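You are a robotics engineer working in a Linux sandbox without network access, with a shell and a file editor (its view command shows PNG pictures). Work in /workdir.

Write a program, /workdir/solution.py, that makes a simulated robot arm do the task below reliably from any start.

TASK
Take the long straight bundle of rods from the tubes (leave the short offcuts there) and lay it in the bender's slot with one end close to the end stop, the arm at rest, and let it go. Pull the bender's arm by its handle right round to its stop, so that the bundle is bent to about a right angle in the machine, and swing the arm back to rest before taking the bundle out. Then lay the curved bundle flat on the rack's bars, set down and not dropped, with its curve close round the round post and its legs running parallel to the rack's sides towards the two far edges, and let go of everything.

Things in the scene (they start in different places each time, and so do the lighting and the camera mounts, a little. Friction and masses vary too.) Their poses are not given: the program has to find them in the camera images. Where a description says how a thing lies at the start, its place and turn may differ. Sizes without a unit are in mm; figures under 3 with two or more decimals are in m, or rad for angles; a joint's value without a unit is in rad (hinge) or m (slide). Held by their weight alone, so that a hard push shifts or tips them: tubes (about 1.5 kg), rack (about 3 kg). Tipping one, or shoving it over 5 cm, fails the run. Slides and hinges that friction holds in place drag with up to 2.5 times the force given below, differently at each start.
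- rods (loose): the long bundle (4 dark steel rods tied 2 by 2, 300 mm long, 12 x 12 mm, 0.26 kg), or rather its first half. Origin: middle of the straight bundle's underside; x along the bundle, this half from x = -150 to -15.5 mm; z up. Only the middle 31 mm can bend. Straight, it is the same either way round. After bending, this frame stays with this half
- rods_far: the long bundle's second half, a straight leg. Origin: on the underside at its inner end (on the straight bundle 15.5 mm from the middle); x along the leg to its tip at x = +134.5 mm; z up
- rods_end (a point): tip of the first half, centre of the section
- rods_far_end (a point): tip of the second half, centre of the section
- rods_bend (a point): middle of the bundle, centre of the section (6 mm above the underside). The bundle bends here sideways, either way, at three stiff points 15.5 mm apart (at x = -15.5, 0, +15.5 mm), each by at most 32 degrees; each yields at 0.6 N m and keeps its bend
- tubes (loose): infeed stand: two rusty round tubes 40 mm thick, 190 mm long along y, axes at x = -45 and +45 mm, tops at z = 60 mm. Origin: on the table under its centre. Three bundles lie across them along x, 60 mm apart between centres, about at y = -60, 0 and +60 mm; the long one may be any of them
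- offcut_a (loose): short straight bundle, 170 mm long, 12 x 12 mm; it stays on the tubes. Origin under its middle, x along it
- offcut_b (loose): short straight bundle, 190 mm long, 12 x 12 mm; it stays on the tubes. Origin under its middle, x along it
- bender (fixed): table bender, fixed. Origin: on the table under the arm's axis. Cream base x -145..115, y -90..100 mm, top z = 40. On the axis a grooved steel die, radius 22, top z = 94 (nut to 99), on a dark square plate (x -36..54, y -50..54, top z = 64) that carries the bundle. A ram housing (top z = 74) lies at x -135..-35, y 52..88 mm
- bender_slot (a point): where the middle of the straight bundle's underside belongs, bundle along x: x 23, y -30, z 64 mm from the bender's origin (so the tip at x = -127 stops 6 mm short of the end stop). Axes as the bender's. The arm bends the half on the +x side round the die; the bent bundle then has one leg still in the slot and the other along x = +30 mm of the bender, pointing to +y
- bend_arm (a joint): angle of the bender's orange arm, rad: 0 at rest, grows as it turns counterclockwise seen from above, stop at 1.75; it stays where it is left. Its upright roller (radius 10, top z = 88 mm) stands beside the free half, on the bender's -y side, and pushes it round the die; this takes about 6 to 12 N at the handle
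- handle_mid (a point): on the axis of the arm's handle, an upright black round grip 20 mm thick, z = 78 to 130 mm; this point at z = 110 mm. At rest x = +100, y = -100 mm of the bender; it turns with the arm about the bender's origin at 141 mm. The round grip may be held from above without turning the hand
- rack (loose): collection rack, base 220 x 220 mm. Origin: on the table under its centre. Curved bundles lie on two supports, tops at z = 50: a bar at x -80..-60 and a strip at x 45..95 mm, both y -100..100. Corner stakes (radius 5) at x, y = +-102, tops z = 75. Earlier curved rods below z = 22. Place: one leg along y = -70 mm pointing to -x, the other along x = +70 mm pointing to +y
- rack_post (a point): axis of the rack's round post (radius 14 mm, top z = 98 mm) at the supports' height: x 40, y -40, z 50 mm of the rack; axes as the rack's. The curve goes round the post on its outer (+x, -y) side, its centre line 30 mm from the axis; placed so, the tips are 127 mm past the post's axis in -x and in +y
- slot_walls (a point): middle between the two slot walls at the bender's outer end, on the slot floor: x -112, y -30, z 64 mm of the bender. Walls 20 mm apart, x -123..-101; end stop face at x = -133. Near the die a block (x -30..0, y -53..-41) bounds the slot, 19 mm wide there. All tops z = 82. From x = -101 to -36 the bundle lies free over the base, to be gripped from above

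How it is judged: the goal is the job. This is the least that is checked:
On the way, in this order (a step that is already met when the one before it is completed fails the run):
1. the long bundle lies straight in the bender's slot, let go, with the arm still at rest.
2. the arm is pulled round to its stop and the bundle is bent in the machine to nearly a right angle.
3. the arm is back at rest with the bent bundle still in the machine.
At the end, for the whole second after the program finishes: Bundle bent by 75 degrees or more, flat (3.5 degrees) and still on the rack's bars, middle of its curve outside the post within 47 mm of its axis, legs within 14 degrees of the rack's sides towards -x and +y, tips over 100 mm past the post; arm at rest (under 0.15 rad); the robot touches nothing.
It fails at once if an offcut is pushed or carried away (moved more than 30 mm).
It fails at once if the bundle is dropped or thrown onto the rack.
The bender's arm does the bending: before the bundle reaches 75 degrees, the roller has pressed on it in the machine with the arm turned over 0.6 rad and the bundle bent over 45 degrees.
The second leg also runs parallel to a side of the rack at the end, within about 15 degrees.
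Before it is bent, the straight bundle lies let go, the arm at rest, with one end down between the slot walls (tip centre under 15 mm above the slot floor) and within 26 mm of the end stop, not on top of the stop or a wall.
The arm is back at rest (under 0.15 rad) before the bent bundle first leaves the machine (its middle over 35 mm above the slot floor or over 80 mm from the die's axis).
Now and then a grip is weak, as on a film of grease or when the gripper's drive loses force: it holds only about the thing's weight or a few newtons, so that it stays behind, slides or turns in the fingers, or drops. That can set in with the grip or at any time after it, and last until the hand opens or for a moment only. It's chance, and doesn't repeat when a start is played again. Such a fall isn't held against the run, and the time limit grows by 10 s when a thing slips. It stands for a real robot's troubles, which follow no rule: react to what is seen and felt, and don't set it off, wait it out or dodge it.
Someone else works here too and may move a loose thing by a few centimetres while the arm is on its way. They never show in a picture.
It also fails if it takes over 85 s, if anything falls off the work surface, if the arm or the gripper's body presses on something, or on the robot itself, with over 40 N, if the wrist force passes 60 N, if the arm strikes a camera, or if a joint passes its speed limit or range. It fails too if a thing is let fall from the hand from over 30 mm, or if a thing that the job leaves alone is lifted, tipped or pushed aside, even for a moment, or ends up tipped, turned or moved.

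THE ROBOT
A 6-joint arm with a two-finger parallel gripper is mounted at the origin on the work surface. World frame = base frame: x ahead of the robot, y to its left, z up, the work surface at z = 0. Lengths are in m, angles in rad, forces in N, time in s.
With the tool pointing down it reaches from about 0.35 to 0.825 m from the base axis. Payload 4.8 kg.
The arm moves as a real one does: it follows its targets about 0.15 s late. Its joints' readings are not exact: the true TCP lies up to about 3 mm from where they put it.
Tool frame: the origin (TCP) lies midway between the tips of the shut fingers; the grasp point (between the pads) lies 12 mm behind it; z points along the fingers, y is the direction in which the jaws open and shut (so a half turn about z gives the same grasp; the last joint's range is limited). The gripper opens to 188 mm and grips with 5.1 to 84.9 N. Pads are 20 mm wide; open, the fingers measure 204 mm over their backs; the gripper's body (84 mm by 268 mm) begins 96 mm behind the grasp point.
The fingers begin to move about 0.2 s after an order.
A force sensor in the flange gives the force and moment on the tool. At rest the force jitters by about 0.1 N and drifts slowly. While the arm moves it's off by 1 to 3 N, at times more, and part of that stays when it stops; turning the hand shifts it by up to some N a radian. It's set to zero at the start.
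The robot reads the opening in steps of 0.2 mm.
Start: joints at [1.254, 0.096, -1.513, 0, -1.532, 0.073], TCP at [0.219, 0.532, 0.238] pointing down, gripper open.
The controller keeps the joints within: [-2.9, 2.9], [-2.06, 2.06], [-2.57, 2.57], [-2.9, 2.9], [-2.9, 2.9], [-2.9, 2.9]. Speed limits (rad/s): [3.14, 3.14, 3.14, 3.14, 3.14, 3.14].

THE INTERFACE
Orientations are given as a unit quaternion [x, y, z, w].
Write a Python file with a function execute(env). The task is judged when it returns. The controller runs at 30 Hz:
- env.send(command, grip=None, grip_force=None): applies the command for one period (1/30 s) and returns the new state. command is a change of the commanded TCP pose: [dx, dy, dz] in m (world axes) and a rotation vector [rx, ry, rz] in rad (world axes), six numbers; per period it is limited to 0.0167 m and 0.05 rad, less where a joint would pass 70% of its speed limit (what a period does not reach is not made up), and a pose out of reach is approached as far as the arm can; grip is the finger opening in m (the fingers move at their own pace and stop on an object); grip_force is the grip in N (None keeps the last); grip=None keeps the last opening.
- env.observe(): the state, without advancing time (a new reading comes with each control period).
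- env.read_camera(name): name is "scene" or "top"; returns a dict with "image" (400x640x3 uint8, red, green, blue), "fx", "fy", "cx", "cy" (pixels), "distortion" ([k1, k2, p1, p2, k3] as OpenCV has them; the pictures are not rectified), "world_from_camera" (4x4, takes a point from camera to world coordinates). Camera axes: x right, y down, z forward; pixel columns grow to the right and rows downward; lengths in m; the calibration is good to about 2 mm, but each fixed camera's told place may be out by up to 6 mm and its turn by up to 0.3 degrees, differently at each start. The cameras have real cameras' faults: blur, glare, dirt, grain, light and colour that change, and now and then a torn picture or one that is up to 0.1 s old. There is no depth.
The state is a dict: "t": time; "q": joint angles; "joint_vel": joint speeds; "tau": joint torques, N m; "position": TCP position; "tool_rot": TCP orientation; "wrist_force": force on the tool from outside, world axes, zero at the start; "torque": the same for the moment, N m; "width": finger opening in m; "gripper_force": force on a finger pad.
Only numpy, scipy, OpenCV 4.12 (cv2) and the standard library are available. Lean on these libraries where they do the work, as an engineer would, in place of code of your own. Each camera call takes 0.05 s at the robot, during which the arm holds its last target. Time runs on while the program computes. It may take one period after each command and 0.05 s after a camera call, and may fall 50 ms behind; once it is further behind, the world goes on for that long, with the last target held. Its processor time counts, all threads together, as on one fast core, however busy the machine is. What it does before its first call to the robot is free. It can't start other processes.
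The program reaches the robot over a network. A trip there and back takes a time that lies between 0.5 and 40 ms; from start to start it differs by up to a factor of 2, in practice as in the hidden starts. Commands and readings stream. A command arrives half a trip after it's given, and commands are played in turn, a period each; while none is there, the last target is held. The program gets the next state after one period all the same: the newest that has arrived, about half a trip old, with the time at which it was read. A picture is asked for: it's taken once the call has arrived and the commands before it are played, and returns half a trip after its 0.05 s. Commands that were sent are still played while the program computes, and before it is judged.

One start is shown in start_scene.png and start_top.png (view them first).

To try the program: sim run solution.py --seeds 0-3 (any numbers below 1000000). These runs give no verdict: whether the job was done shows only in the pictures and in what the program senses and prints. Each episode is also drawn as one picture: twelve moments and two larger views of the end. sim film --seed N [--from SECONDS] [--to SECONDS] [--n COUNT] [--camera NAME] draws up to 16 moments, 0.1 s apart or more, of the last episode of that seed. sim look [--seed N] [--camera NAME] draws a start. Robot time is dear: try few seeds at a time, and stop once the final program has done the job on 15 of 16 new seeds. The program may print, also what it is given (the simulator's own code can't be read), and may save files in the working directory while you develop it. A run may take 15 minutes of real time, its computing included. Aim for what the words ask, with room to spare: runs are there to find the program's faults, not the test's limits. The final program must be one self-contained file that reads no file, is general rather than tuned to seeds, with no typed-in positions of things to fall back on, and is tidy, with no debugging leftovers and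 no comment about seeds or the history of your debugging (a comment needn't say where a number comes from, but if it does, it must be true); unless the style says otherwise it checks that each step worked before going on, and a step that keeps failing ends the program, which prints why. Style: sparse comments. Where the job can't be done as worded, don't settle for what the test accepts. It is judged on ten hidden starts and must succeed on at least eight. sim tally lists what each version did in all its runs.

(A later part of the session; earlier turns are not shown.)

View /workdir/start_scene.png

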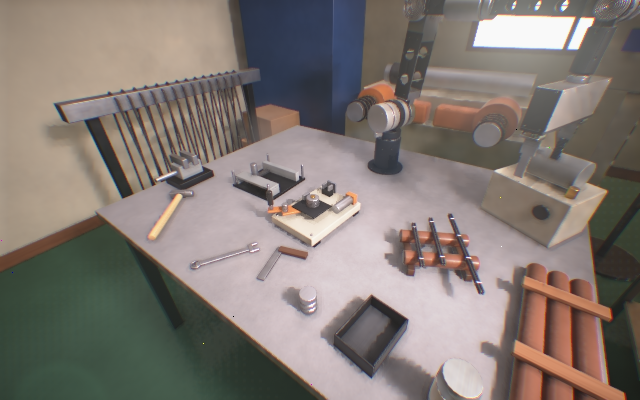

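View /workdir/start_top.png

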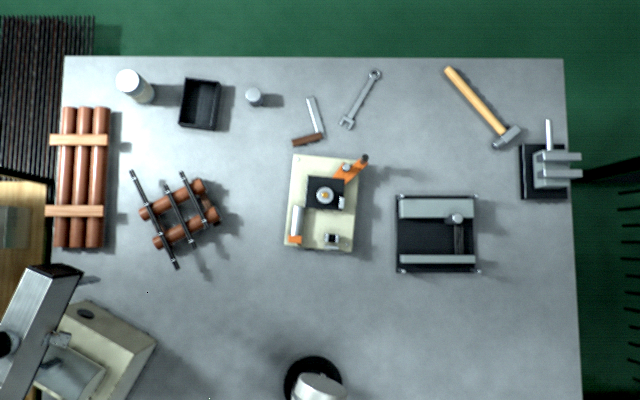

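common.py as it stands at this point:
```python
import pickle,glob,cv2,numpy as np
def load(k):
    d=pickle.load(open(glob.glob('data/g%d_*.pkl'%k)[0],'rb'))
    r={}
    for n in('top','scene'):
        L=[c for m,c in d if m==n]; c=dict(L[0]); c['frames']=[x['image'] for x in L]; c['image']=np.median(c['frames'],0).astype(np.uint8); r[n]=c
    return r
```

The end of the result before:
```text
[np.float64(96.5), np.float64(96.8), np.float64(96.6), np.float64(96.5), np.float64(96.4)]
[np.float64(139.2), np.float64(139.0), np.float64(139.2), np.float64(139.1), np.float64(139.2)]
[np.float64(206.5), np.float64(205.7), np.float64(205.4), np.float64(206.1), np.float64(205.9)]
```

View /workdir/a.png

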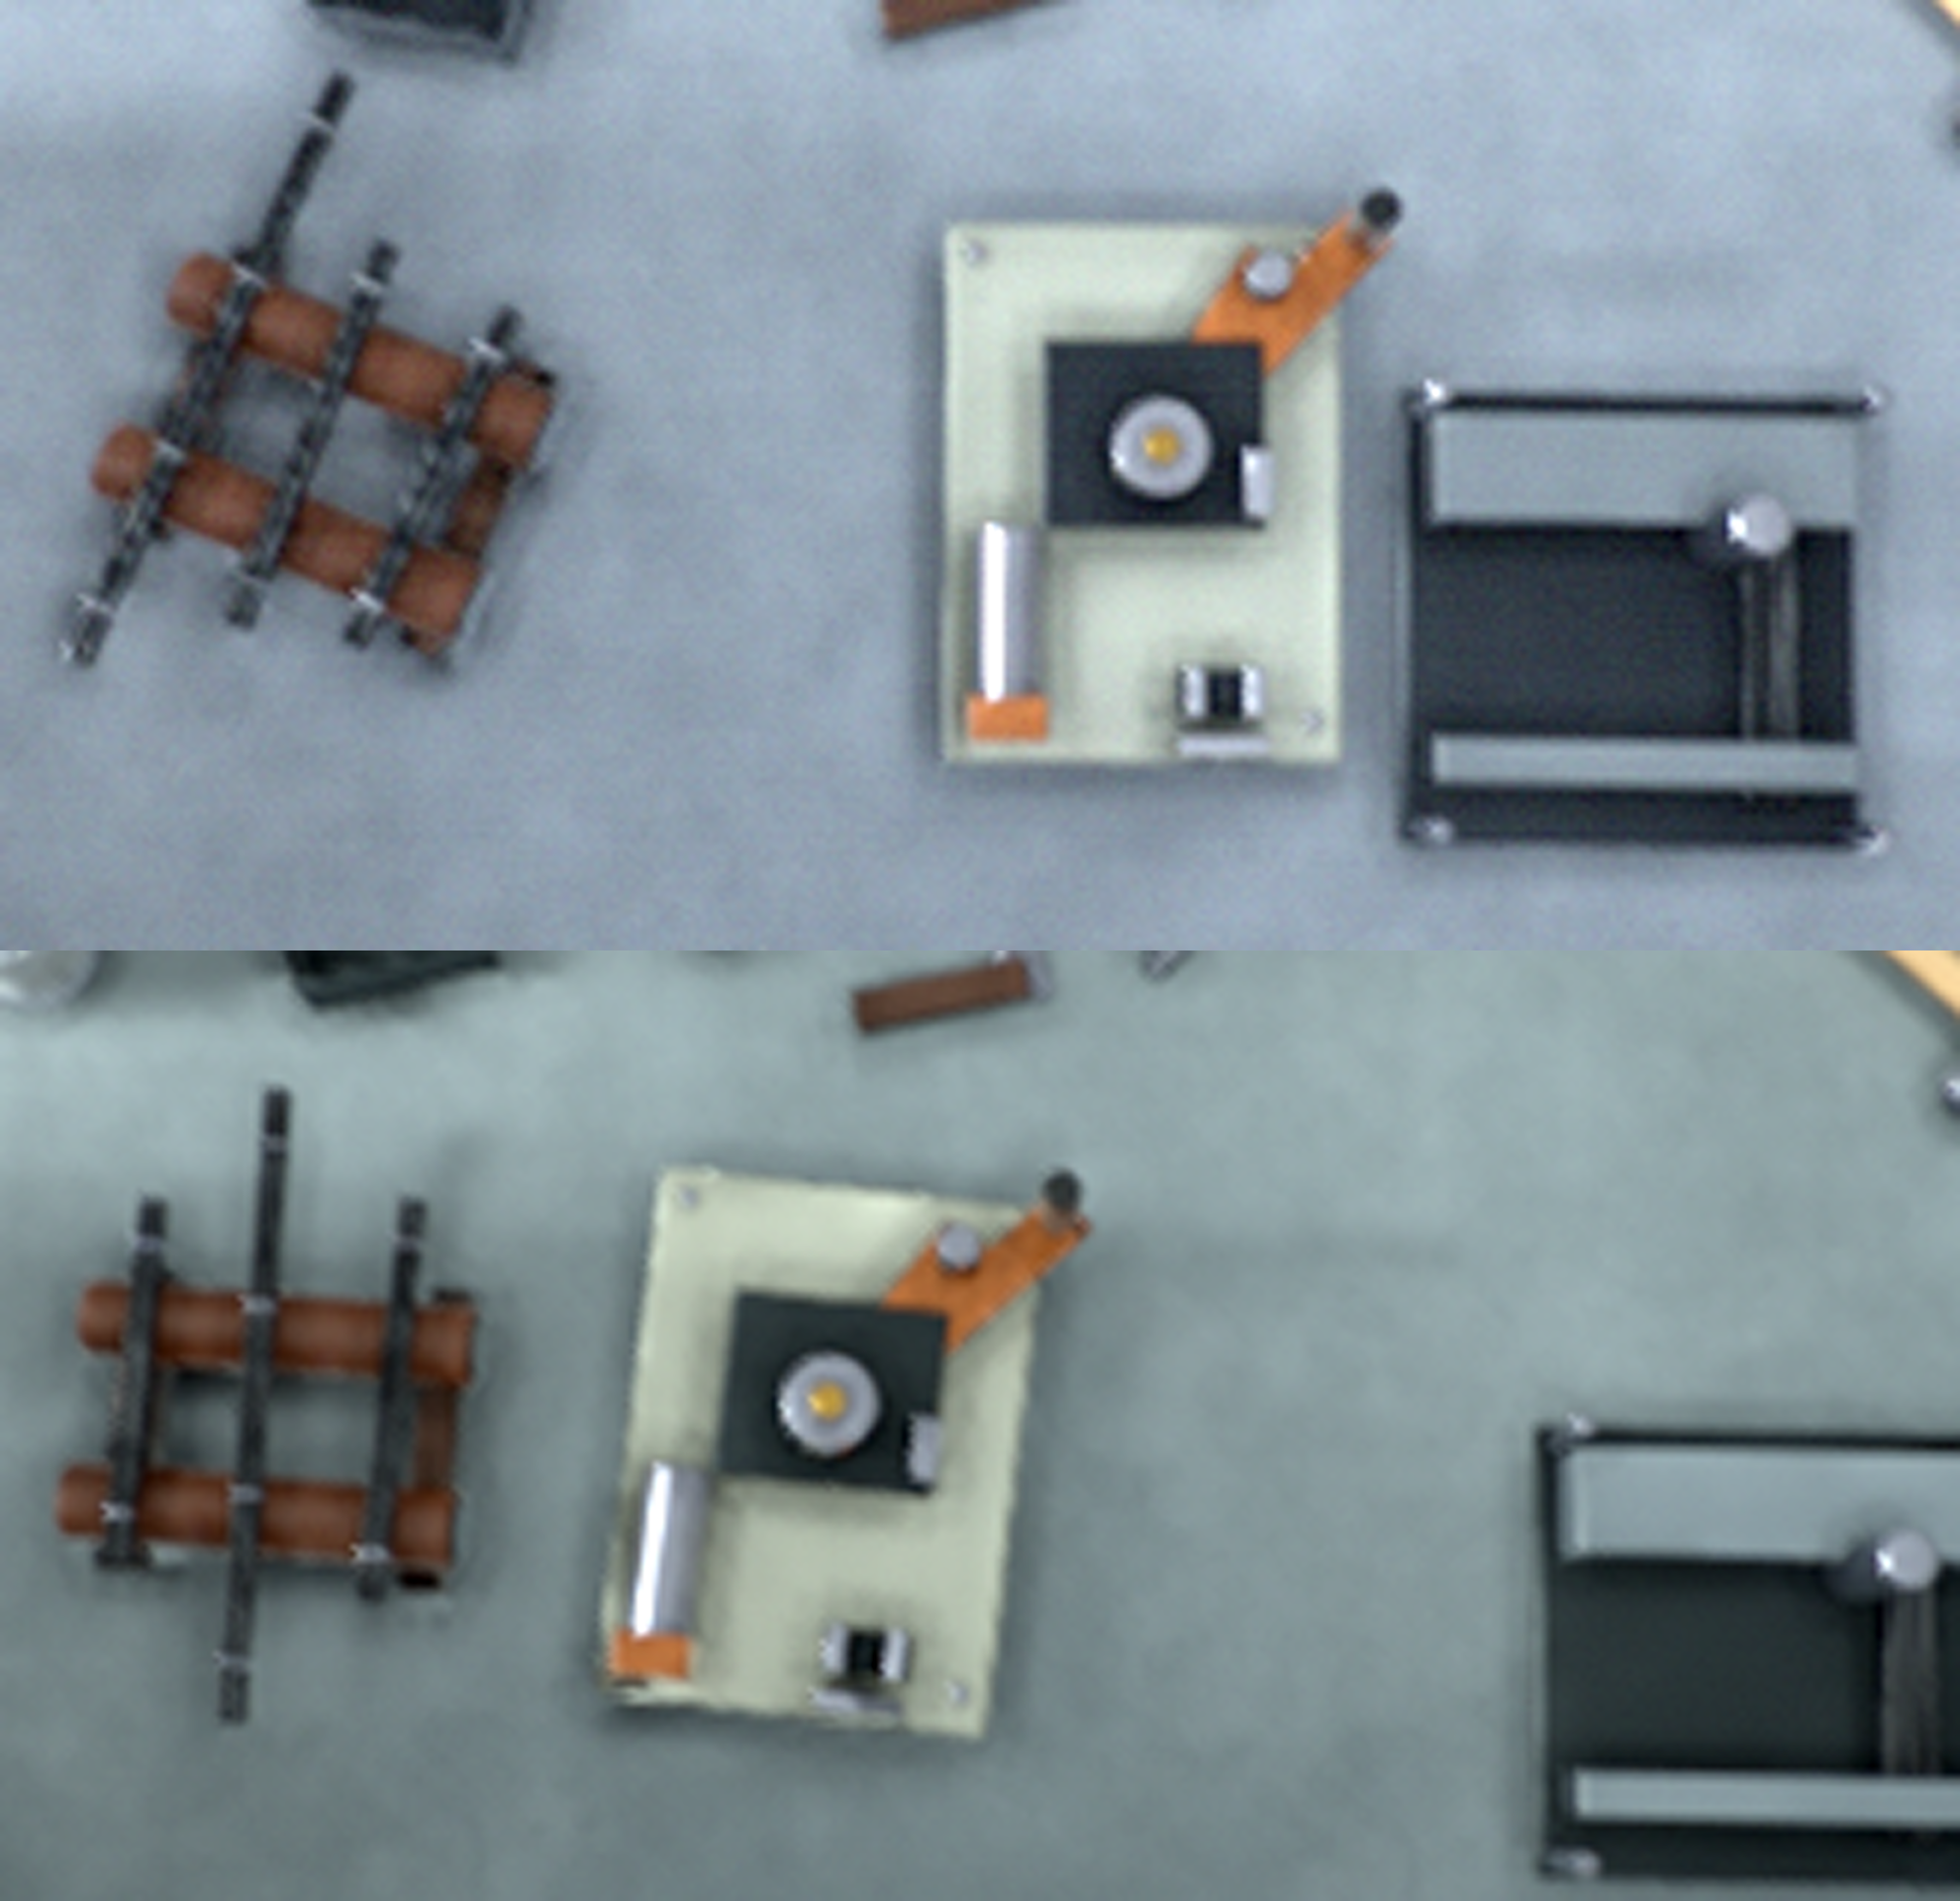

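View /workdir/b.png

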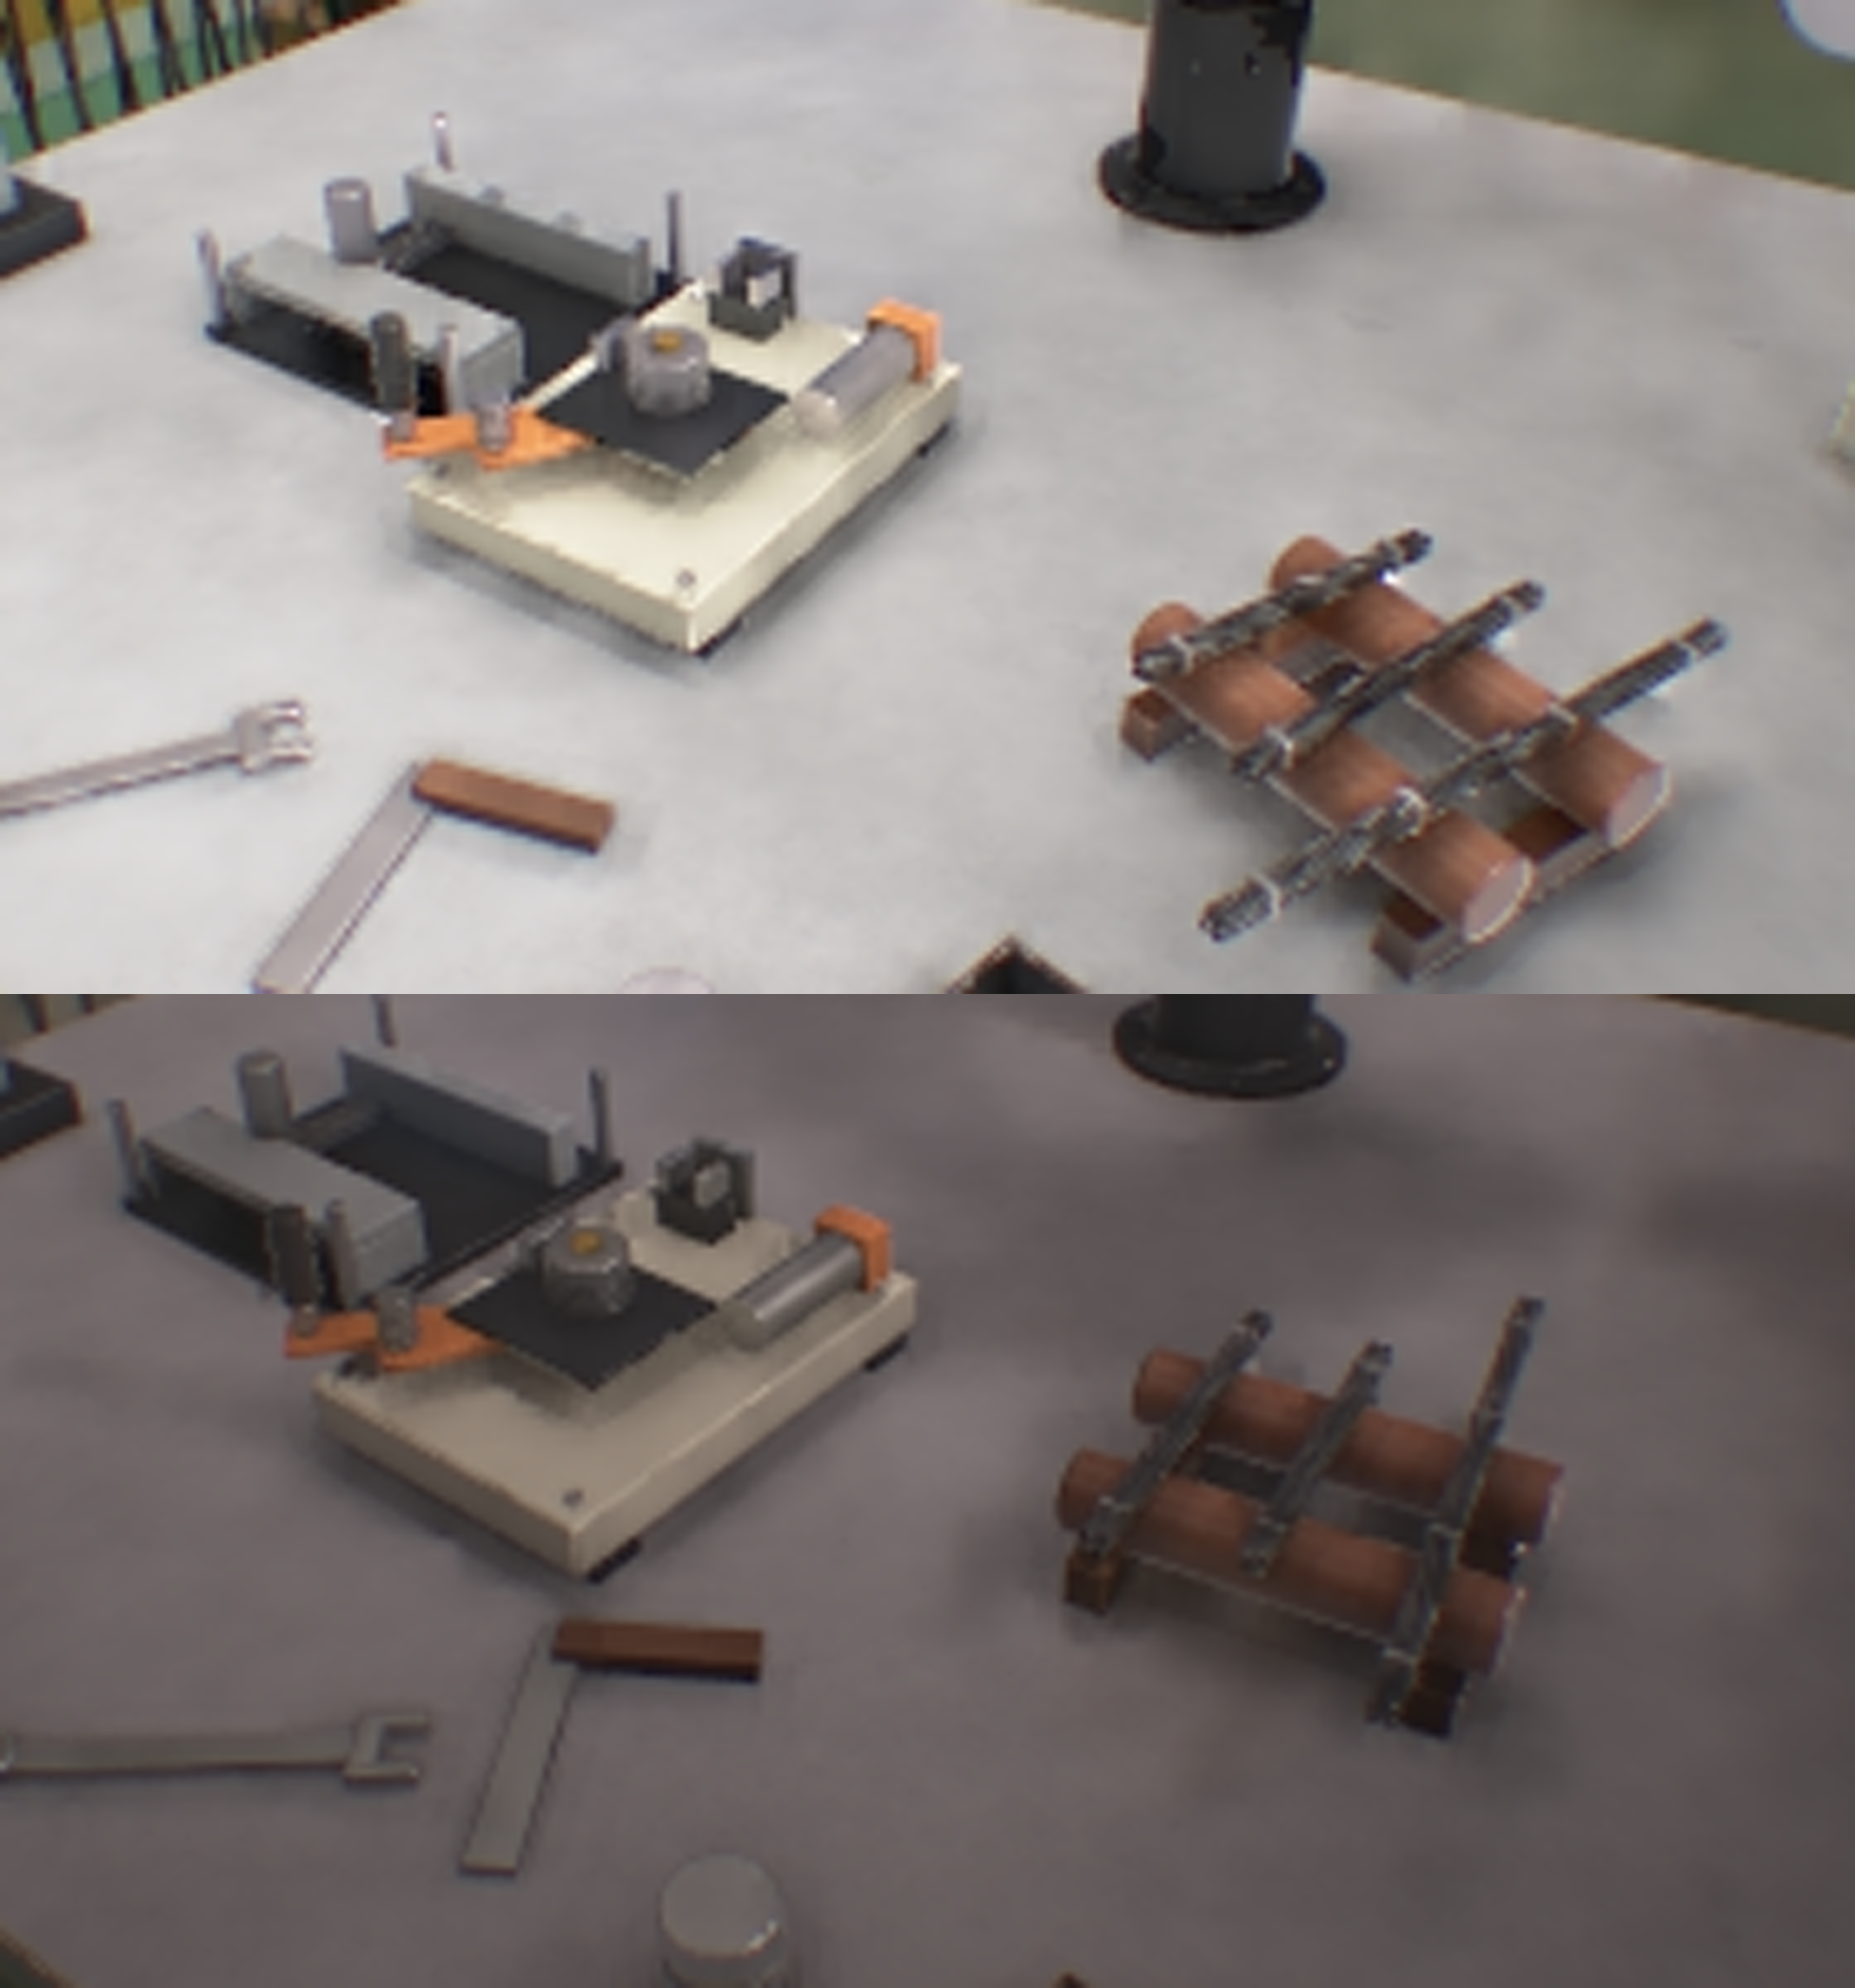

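```bash
cd /workdir; cat > vis.py <<'E'
import cv2
import numpy as np
from scipy.optimize import least_squares
from scipy.spatial.transform import Rotation as Rot

cv2.setNumThreads(1)
MM = 1e-3
GREY, WARM, RED = 0, 1, 2


# A pose is [x, y, z, yaw, pitch, roll].
def pose(x, y, z=0.0, yaw=0.0):
    return np.array([x, y, z, yaw, 0.0, 0.0])


def rot(p):
    return Rot.from_euler("ZYX", np.asarray(p)[..., 3:6])


def place(p, points):
    return rot(p).apply(points) + p[:3]


def wrap(angle, period=2 * np.pi):
    return (angle + period / 2) % period - period / 2


class Camera:
    def __init__(self, shot):
        self.focal = np.array([shot["fx"], shot["fy"]])
        self.centre = np.array([shot["cx"], shot["cy"]])
        self.k1 = float(shot["distortion"][0])
        self.told = np.array(shot["world_from_camera"], float)
        self.correct(np.zeros(6))

    def correct(self, error):
        self.R = Rot.from_rotvec(error[3:]).as_matrix() @ self.told[:3, :3]
        self.origin = self.told[:3, 3] + error[:3]

    def project(self, points):
        c = (points.reshape(-1, 3) - self.origin) @ self.R
        u = c[:, :2] / c[:, 2:]
        if self.k1:
            u *= 1 + self.k1 * (u[:, :1] ** 2 + u[:, 1:] ** 2)
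        return (u * self.focal + self.centre).astype(np.float32).reshape(*points.shape[:-1], 2)

    def load(self, frames):
        image = cv2.GaussianBlur(np.mean(frames, 0, dtype=np.float32), (0, 0), 0.6)
        image = np.log(image + 0.15 * image.mean())
        r, g, b = cv2.split(image)
        self.maps = [(r + g + b) / 3, 1.5 * (r - b), r]

    def sample(self, channel, points):
        return cv2.remap(self.maps[channel], self.project(points), None, cv2.INTER_LINEAR,
                         borderMode=cv2.BORDER_REPLICATE)


def edge(a, b, z, channel=GREY, sign=1):
    """Rows [x, y, z, nx, ny, channel] along a to b (mm); the left side is the brighter one."""
    a, b = np.array(a, float), np.array(b, float)
    length = np.linalg.norm(b - a)
    n = max(2, round(length / 7))
    d = (b - a) / length * sign
    return [[*(a + (b - a) * (i + 0.5) / n), z, -d[1], d[0], channel] for i in range(n)]


def box(x0, x1, y0, y1, z, channel=GREY, sign=1):
    c = [(x0, y0), (x1, y0), (x1, y1), (x0, y1)]
    return sum((edge(c[i - 1], c[i], z, channel, sign) for i in range(4)), [])


def disc(x, y, r, z, channel=GREY, sign=1):
    turn = np.linspace(0, 2 * np.pi, max(8, r), endpoint=False)
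    return [[x + r * c, y + r * s, z, -sign * c, -sign * s, channel]
            for c, s in zip(np.cos(turn), np.sin(turn))]


class Outline:
    """A thing seen as edges of known contrast."""

    def __init__(self, rows, height):
        rows = np.array(rows)
        self.points = rows[:, :3] * MM
        self.normals = np.c_[rows[:, 3:5], np.zeros(len(rows))]
        self.channels = rows[:, 5].astype(int)
        self.height = height

    def score(self, cameras, poses, reach=0.003):
        R = rot(poses).as_matrix().transpose(0, 2, 1)
        total = 0.0
        for channel in np.unique(self.channels):
            m = self.channels == channel
            bright, dark = ((self.points[m] + s * reach * self.normals[m]) @ R + poses[:, None, :3]
                            for s in (1, -1))
            for cam in cameras:
                step = cam.sample(channel, bright) - cam.sample(channel, dark)
                total = total + (step / np.sqrt(np.abs(step) + 0.1)).sum(1)
        return total / (len(self.points) * len(cameras))


BENDER = Outline(
    box(-36, 54, -50, 54, 64, sign=-1) + disc(0, 0, 22, 94) + disc(0, 0, 8, 99, WARM)
    + box(-145, 115, -90, 100, 40, WARM) + box(-135, -115, 52, 88, 74, WARM)
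    + 2 * (edge((-123, -20), (-101, -20), 82) + edge((-101, -40), (-123, -40), 82)), 0.055)
RACK = Outline(
    box(45, 95, -100, 100, 50) + box(-80, -60, -100, 100, 50) + disc(40, -40, 14, 98)
    + box(-110, 110, -110, 110, 6, sign=-1), 0.04)
TUBES = Outline(box(-63, -27, -95, 95, 44, WARM) + box(27, 63, -95, 95, 44, WARM), 0.044)

CELL = 0.005
TABLE = np.stack(np.meshgrid(np.arange(0.15, 0.95, CELL), np.arange(-0.75, 0.75, CELL),
                             indexing="ij"), -1)


def candidates(cam, model, yaws, count=8):
    """Best places for a model anywhere in reach, by correlating edges in a plan view."""
    plan = np.dstack([TABLE, np.full(TABLE.shape[:2], model.height)])
    channels = np.unique(model.channels)
    layers = []
    for channel in channels:
        view = cv2.GaussianBlur(cam.sample(channel, plan), (0, 0), 0.8)
        g = np.dstack(np.gradient(view))
        layers.append(g / (np.linalg.norm(g, axis=2, keepdims=True) + 0.04))
    field = np.dstack(layers).astype(np.float32)
    half = int(np.linalg.norm(model.points[:, :2], axis=1).max() / CELL) + 2
    slot = 2 * np.searchsorted(channels, model.channels)
    found = []
    for yaw in yaws:
        turn = Rot.from_euler("z", yaw)
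        i, j = (np.rint(turn.apply(model.points)[:, :2] / CELL).astype(int) + half).T
        kernel = np.zeros((2 * half + 1, 2 * half + 1, field.shape[2]), np.float32)
        for axis in (0, 1):
            np.add.at(kernel, (i, j, slot + axis), turn.apply(model.normals)[:, axis])
        _, best, _, (col, row) = cv2.minMaxLoc(cv2.matchTemplate(field, kernel, cv2.TM_CCORR))
        found.append((best, pose(*TABLE[row + half, col + half], 0, yaw)))
    return [p for _, p in sorted(found, key=lambda f: -f[0])[:count]]


def grid(centre, **spans):
    """Poses round a centre; each named coordinate takes (half range, step)."""
    names = ["x", "y", "z", "yaw", "pitch", "roll"]
    axes = [np.arange(-spans[n][0], spans[n][0] + 1e-9, spans[n][1]) if n in spans else [0.0]
            for n in names]
    return centre + np.stack(np.meshgrid(*axes), -1).reshape(-1, 6)


def climb(score, start, step, halvings=4):
    """Pattern search over the coordinates with a non-zero step; returns (pose, score)."""
    moves = np.diag(step)[np.nonzero(step)[0]]
    pairs = [a + s * b for i, a in enumerate(moves) for b in moves[:i] for s in (1, -1)]
    moves = np.vstack([moves, *pairs])
    moves = np.vstack([0 * start, moves, -moves])
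    for _ in range(halvings):
        for _ in range(6):
            values = score(start + moves)
            best = values.argmax()
            start = start + moves[best]
            if best == 0:
                break
        moves = moves / 2
    return start, values[best]


def fit(cameras, model, start):
    return climb(lambda p: model.score(cameras, p), start, pose(0.003, 0.003, 0, 0.025), 5)


def find(cameras, model, period=2 * np.pi):
    starts = candidates(cameras[0], model, np.arange(-period / 2, period / 2, np.radians(7.5)))
    rough = [climb(lambda p: model.score(cameras, p, 0.006), s, pose(0.006, 0.006, 0, 0.05), 2)
             for s in starts]
    return max(rough, key=lambda r: r[1])[0]
E
cat > t1.py <<'E'
from common import *; from vis import *; import time
rows=[]
for k in range(12):
    d=load(k); cams=[Camera(d[n]) for n in('top','scene')]
    for c,n in zip(cams,('top','scene')): c.load(d[n]['frames'][:3])
    ims=[cv2.resize(d[n]['image'],None,fx=5,fy=5,interpolation=cv2.INTER_CUBIC) for n in('top','scene')]
    t=time.process_time();s='';row=[]
    for m,per in((BENDER,2*np.pi),(RACK,2*np.pi),(TUBES,np.pi)):
        p=find(cams,m,per); f=[fit([c],m,p) for c in cams]
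        s+=' | %s d=%s sc %.2f %.2f'%((f[0][0][[0,1,3]]*[1e3,1e3,57.3]).round(1),((f[1][0]-f[0][0])[[0,1,3]]*[1e3,1e3,57.3]).round(1),f[0][1],f[1][1])
        for c,im,(q,_) in zip(cams,ims,f):
            for u in c.project(place(q,m.points)): cv2.circle(im,tuple(((u+.5)*5).astype(int).tolist()),2,(0,255,0),-1)
            u=((c.project(place(q,np.array([[0,0,.05]])))[0]+.5)*5); row.append(cv2.resize(cv2.getRectSubPix(im,(600,600),tuple(u.tolist())),(330,330),interpolation=cv2.INTER_AREA))
    print(k,'%.2f'%(time.process_time()-t),s); rows.append(np.hstack(row))
cv2.imwrite('a.png',np.vstack([rows[i] for i in(0,2,4,7,9,11)])[...,::-1])
E
OMP_NUM_THREADS=1 python3 t1.py
```

View /workdir/a.png

```text
0 1.30  | [599.1 116.5   5.8] d=[16.7 -1.9  0.7] sc 0.42 0.24 | [ 440.4 -421.2    0.9] d=[18.   3.6  0. ] sc 0.59 0.22 | [444.4 400.8  17.4] d=[ -4.1 -11.1  -2. ] sc 0.53 0.18
1 1.26  | [600.5 -72.1  -6.9] d=[-7.1 -0.8  1.5] sc 0.47 0.17 | [ 530.4 -383.7   -8. ] d=[-9.8 -0.2  0.8] sc 0.51 0.28 | [436.  437.4  28.3] d=[1.3 3.2 2.4] sc 0.50 0.13
2 1.31  | [510.9  -7.1  -5.8] d=[4.1 9.8 0.4] sc 0.51 0.18 | [ 544.1 -320.    -5.4] d=[-0.6 16.5  0.4] sc 0.56 0.34 | [524.6 342.   -6. ] d=[-10.5  -6.8  -1.1] sc 0.62 0.26
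3 1.32  | [583.5  39.1  -3.5] d=[ 7.3 -1.1  1.8] sc 0.52 0.21 | [420.6 401.1  -4.7] d=[ 2.6 -2.2  1.3] sc 0.55 0.35 | [ 474.6 -263.5   -8.4] d=[10.1  7.1 -0.8] sc 0.56 0.23
4 1.30  | [522.6 -86.8   0.7] d=[7.1 8.1 2.1] sc 0.51 0.17 | [ 4.526e+02 -3.224e+02  4.000e-01] d=[3.2 2.6 2.3] sc 0.59 0.24 | [521.9 314.8 -21. ] d=[-5.4 -5.8  0.3] sc 0.60 0.27
5 1.28  | [538.1  59.6  -6.1] d=[5.1 0.6 1. ] sc 0.53 0.19 | [ 4.313e+02 -3.933e+02 -3.000e-01] d=[ 3.4 -1.7  0.4] sc 0.63 0.25 | [533.7 334.4  -4. ] d=[-8.8 -7.7  0.5] sc 0.64 0.30
6 1.20  | [ 566.5 -119.6   -1.9] d=[9.2 0.6 0.2] sc 0.53 0.16 | [420.6 218.3   5.7] d=[5.8 2.3 0.8] sc 0.71 0.32 | [ 551.4 -355.8    3.5] d=[-2.8 18.9  0.1] sc 0.70 0.20
7 1.24  | [512.4  68.3   3.9] d=[12.7  5.4  0.1] sc 0.63 0.24 | [559.8 401.3  -4.2] d=[6.8 2.8 0.9] sc 0.68 0.39 | [ 584.6 -231.1   13.7] d=[ 1.1 -3.2 -0.1] sc 0.76 0.16
8 1.22  | [ 565.6 -100.3   -4.1] d=[1.7 6.4 0.9] sc 0.51 0.20 | [ 479.4 -359.8   -3.2] d=[-4.1  7.5  0.2] sc 0.62 0.25 | [485.4 253.9   4.9] d=[-7.3 -3.6 -0.1] sc 0.63 0.28
9 1.26  | [548.6  47.4  -3.4] d=[-0.7  5.6  1.3] sc 0.34 0.21 | [411.8 316.1   4.6] d=[-5.1  1.1  1. ] sc 0.53 0.24 | [ 518.7 -254.     3.7] d=[ 9.6 23.1 -3. ] sc 0.51 0.24
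10 1.29  | [593.3  46.9  -5.2] d=[6.2 7.3 0.7] sc 0.48 0.21 | [ 411.4 -241.7   -2.7] d=[ 4.9 10.7 -0.2] sc 0.52 0.26 | [503.4 336.5   2.6] d=[-3.4 -2.8  0. ] sc 0.56 0.28
11 1.27  | [553.1 -19.7  -2.9] d=[12.6  0.7  0.8] sc 0.26 0.20 | [442.6 268.4   5.6] d=[ 8.8 -1.5  0.9] sc 0.28 0.37 | [ 4.917e+02 -3.031e+02  4.000e-01] d=[ 6.6 14.6  0. ] sc 0.38 0.22
```

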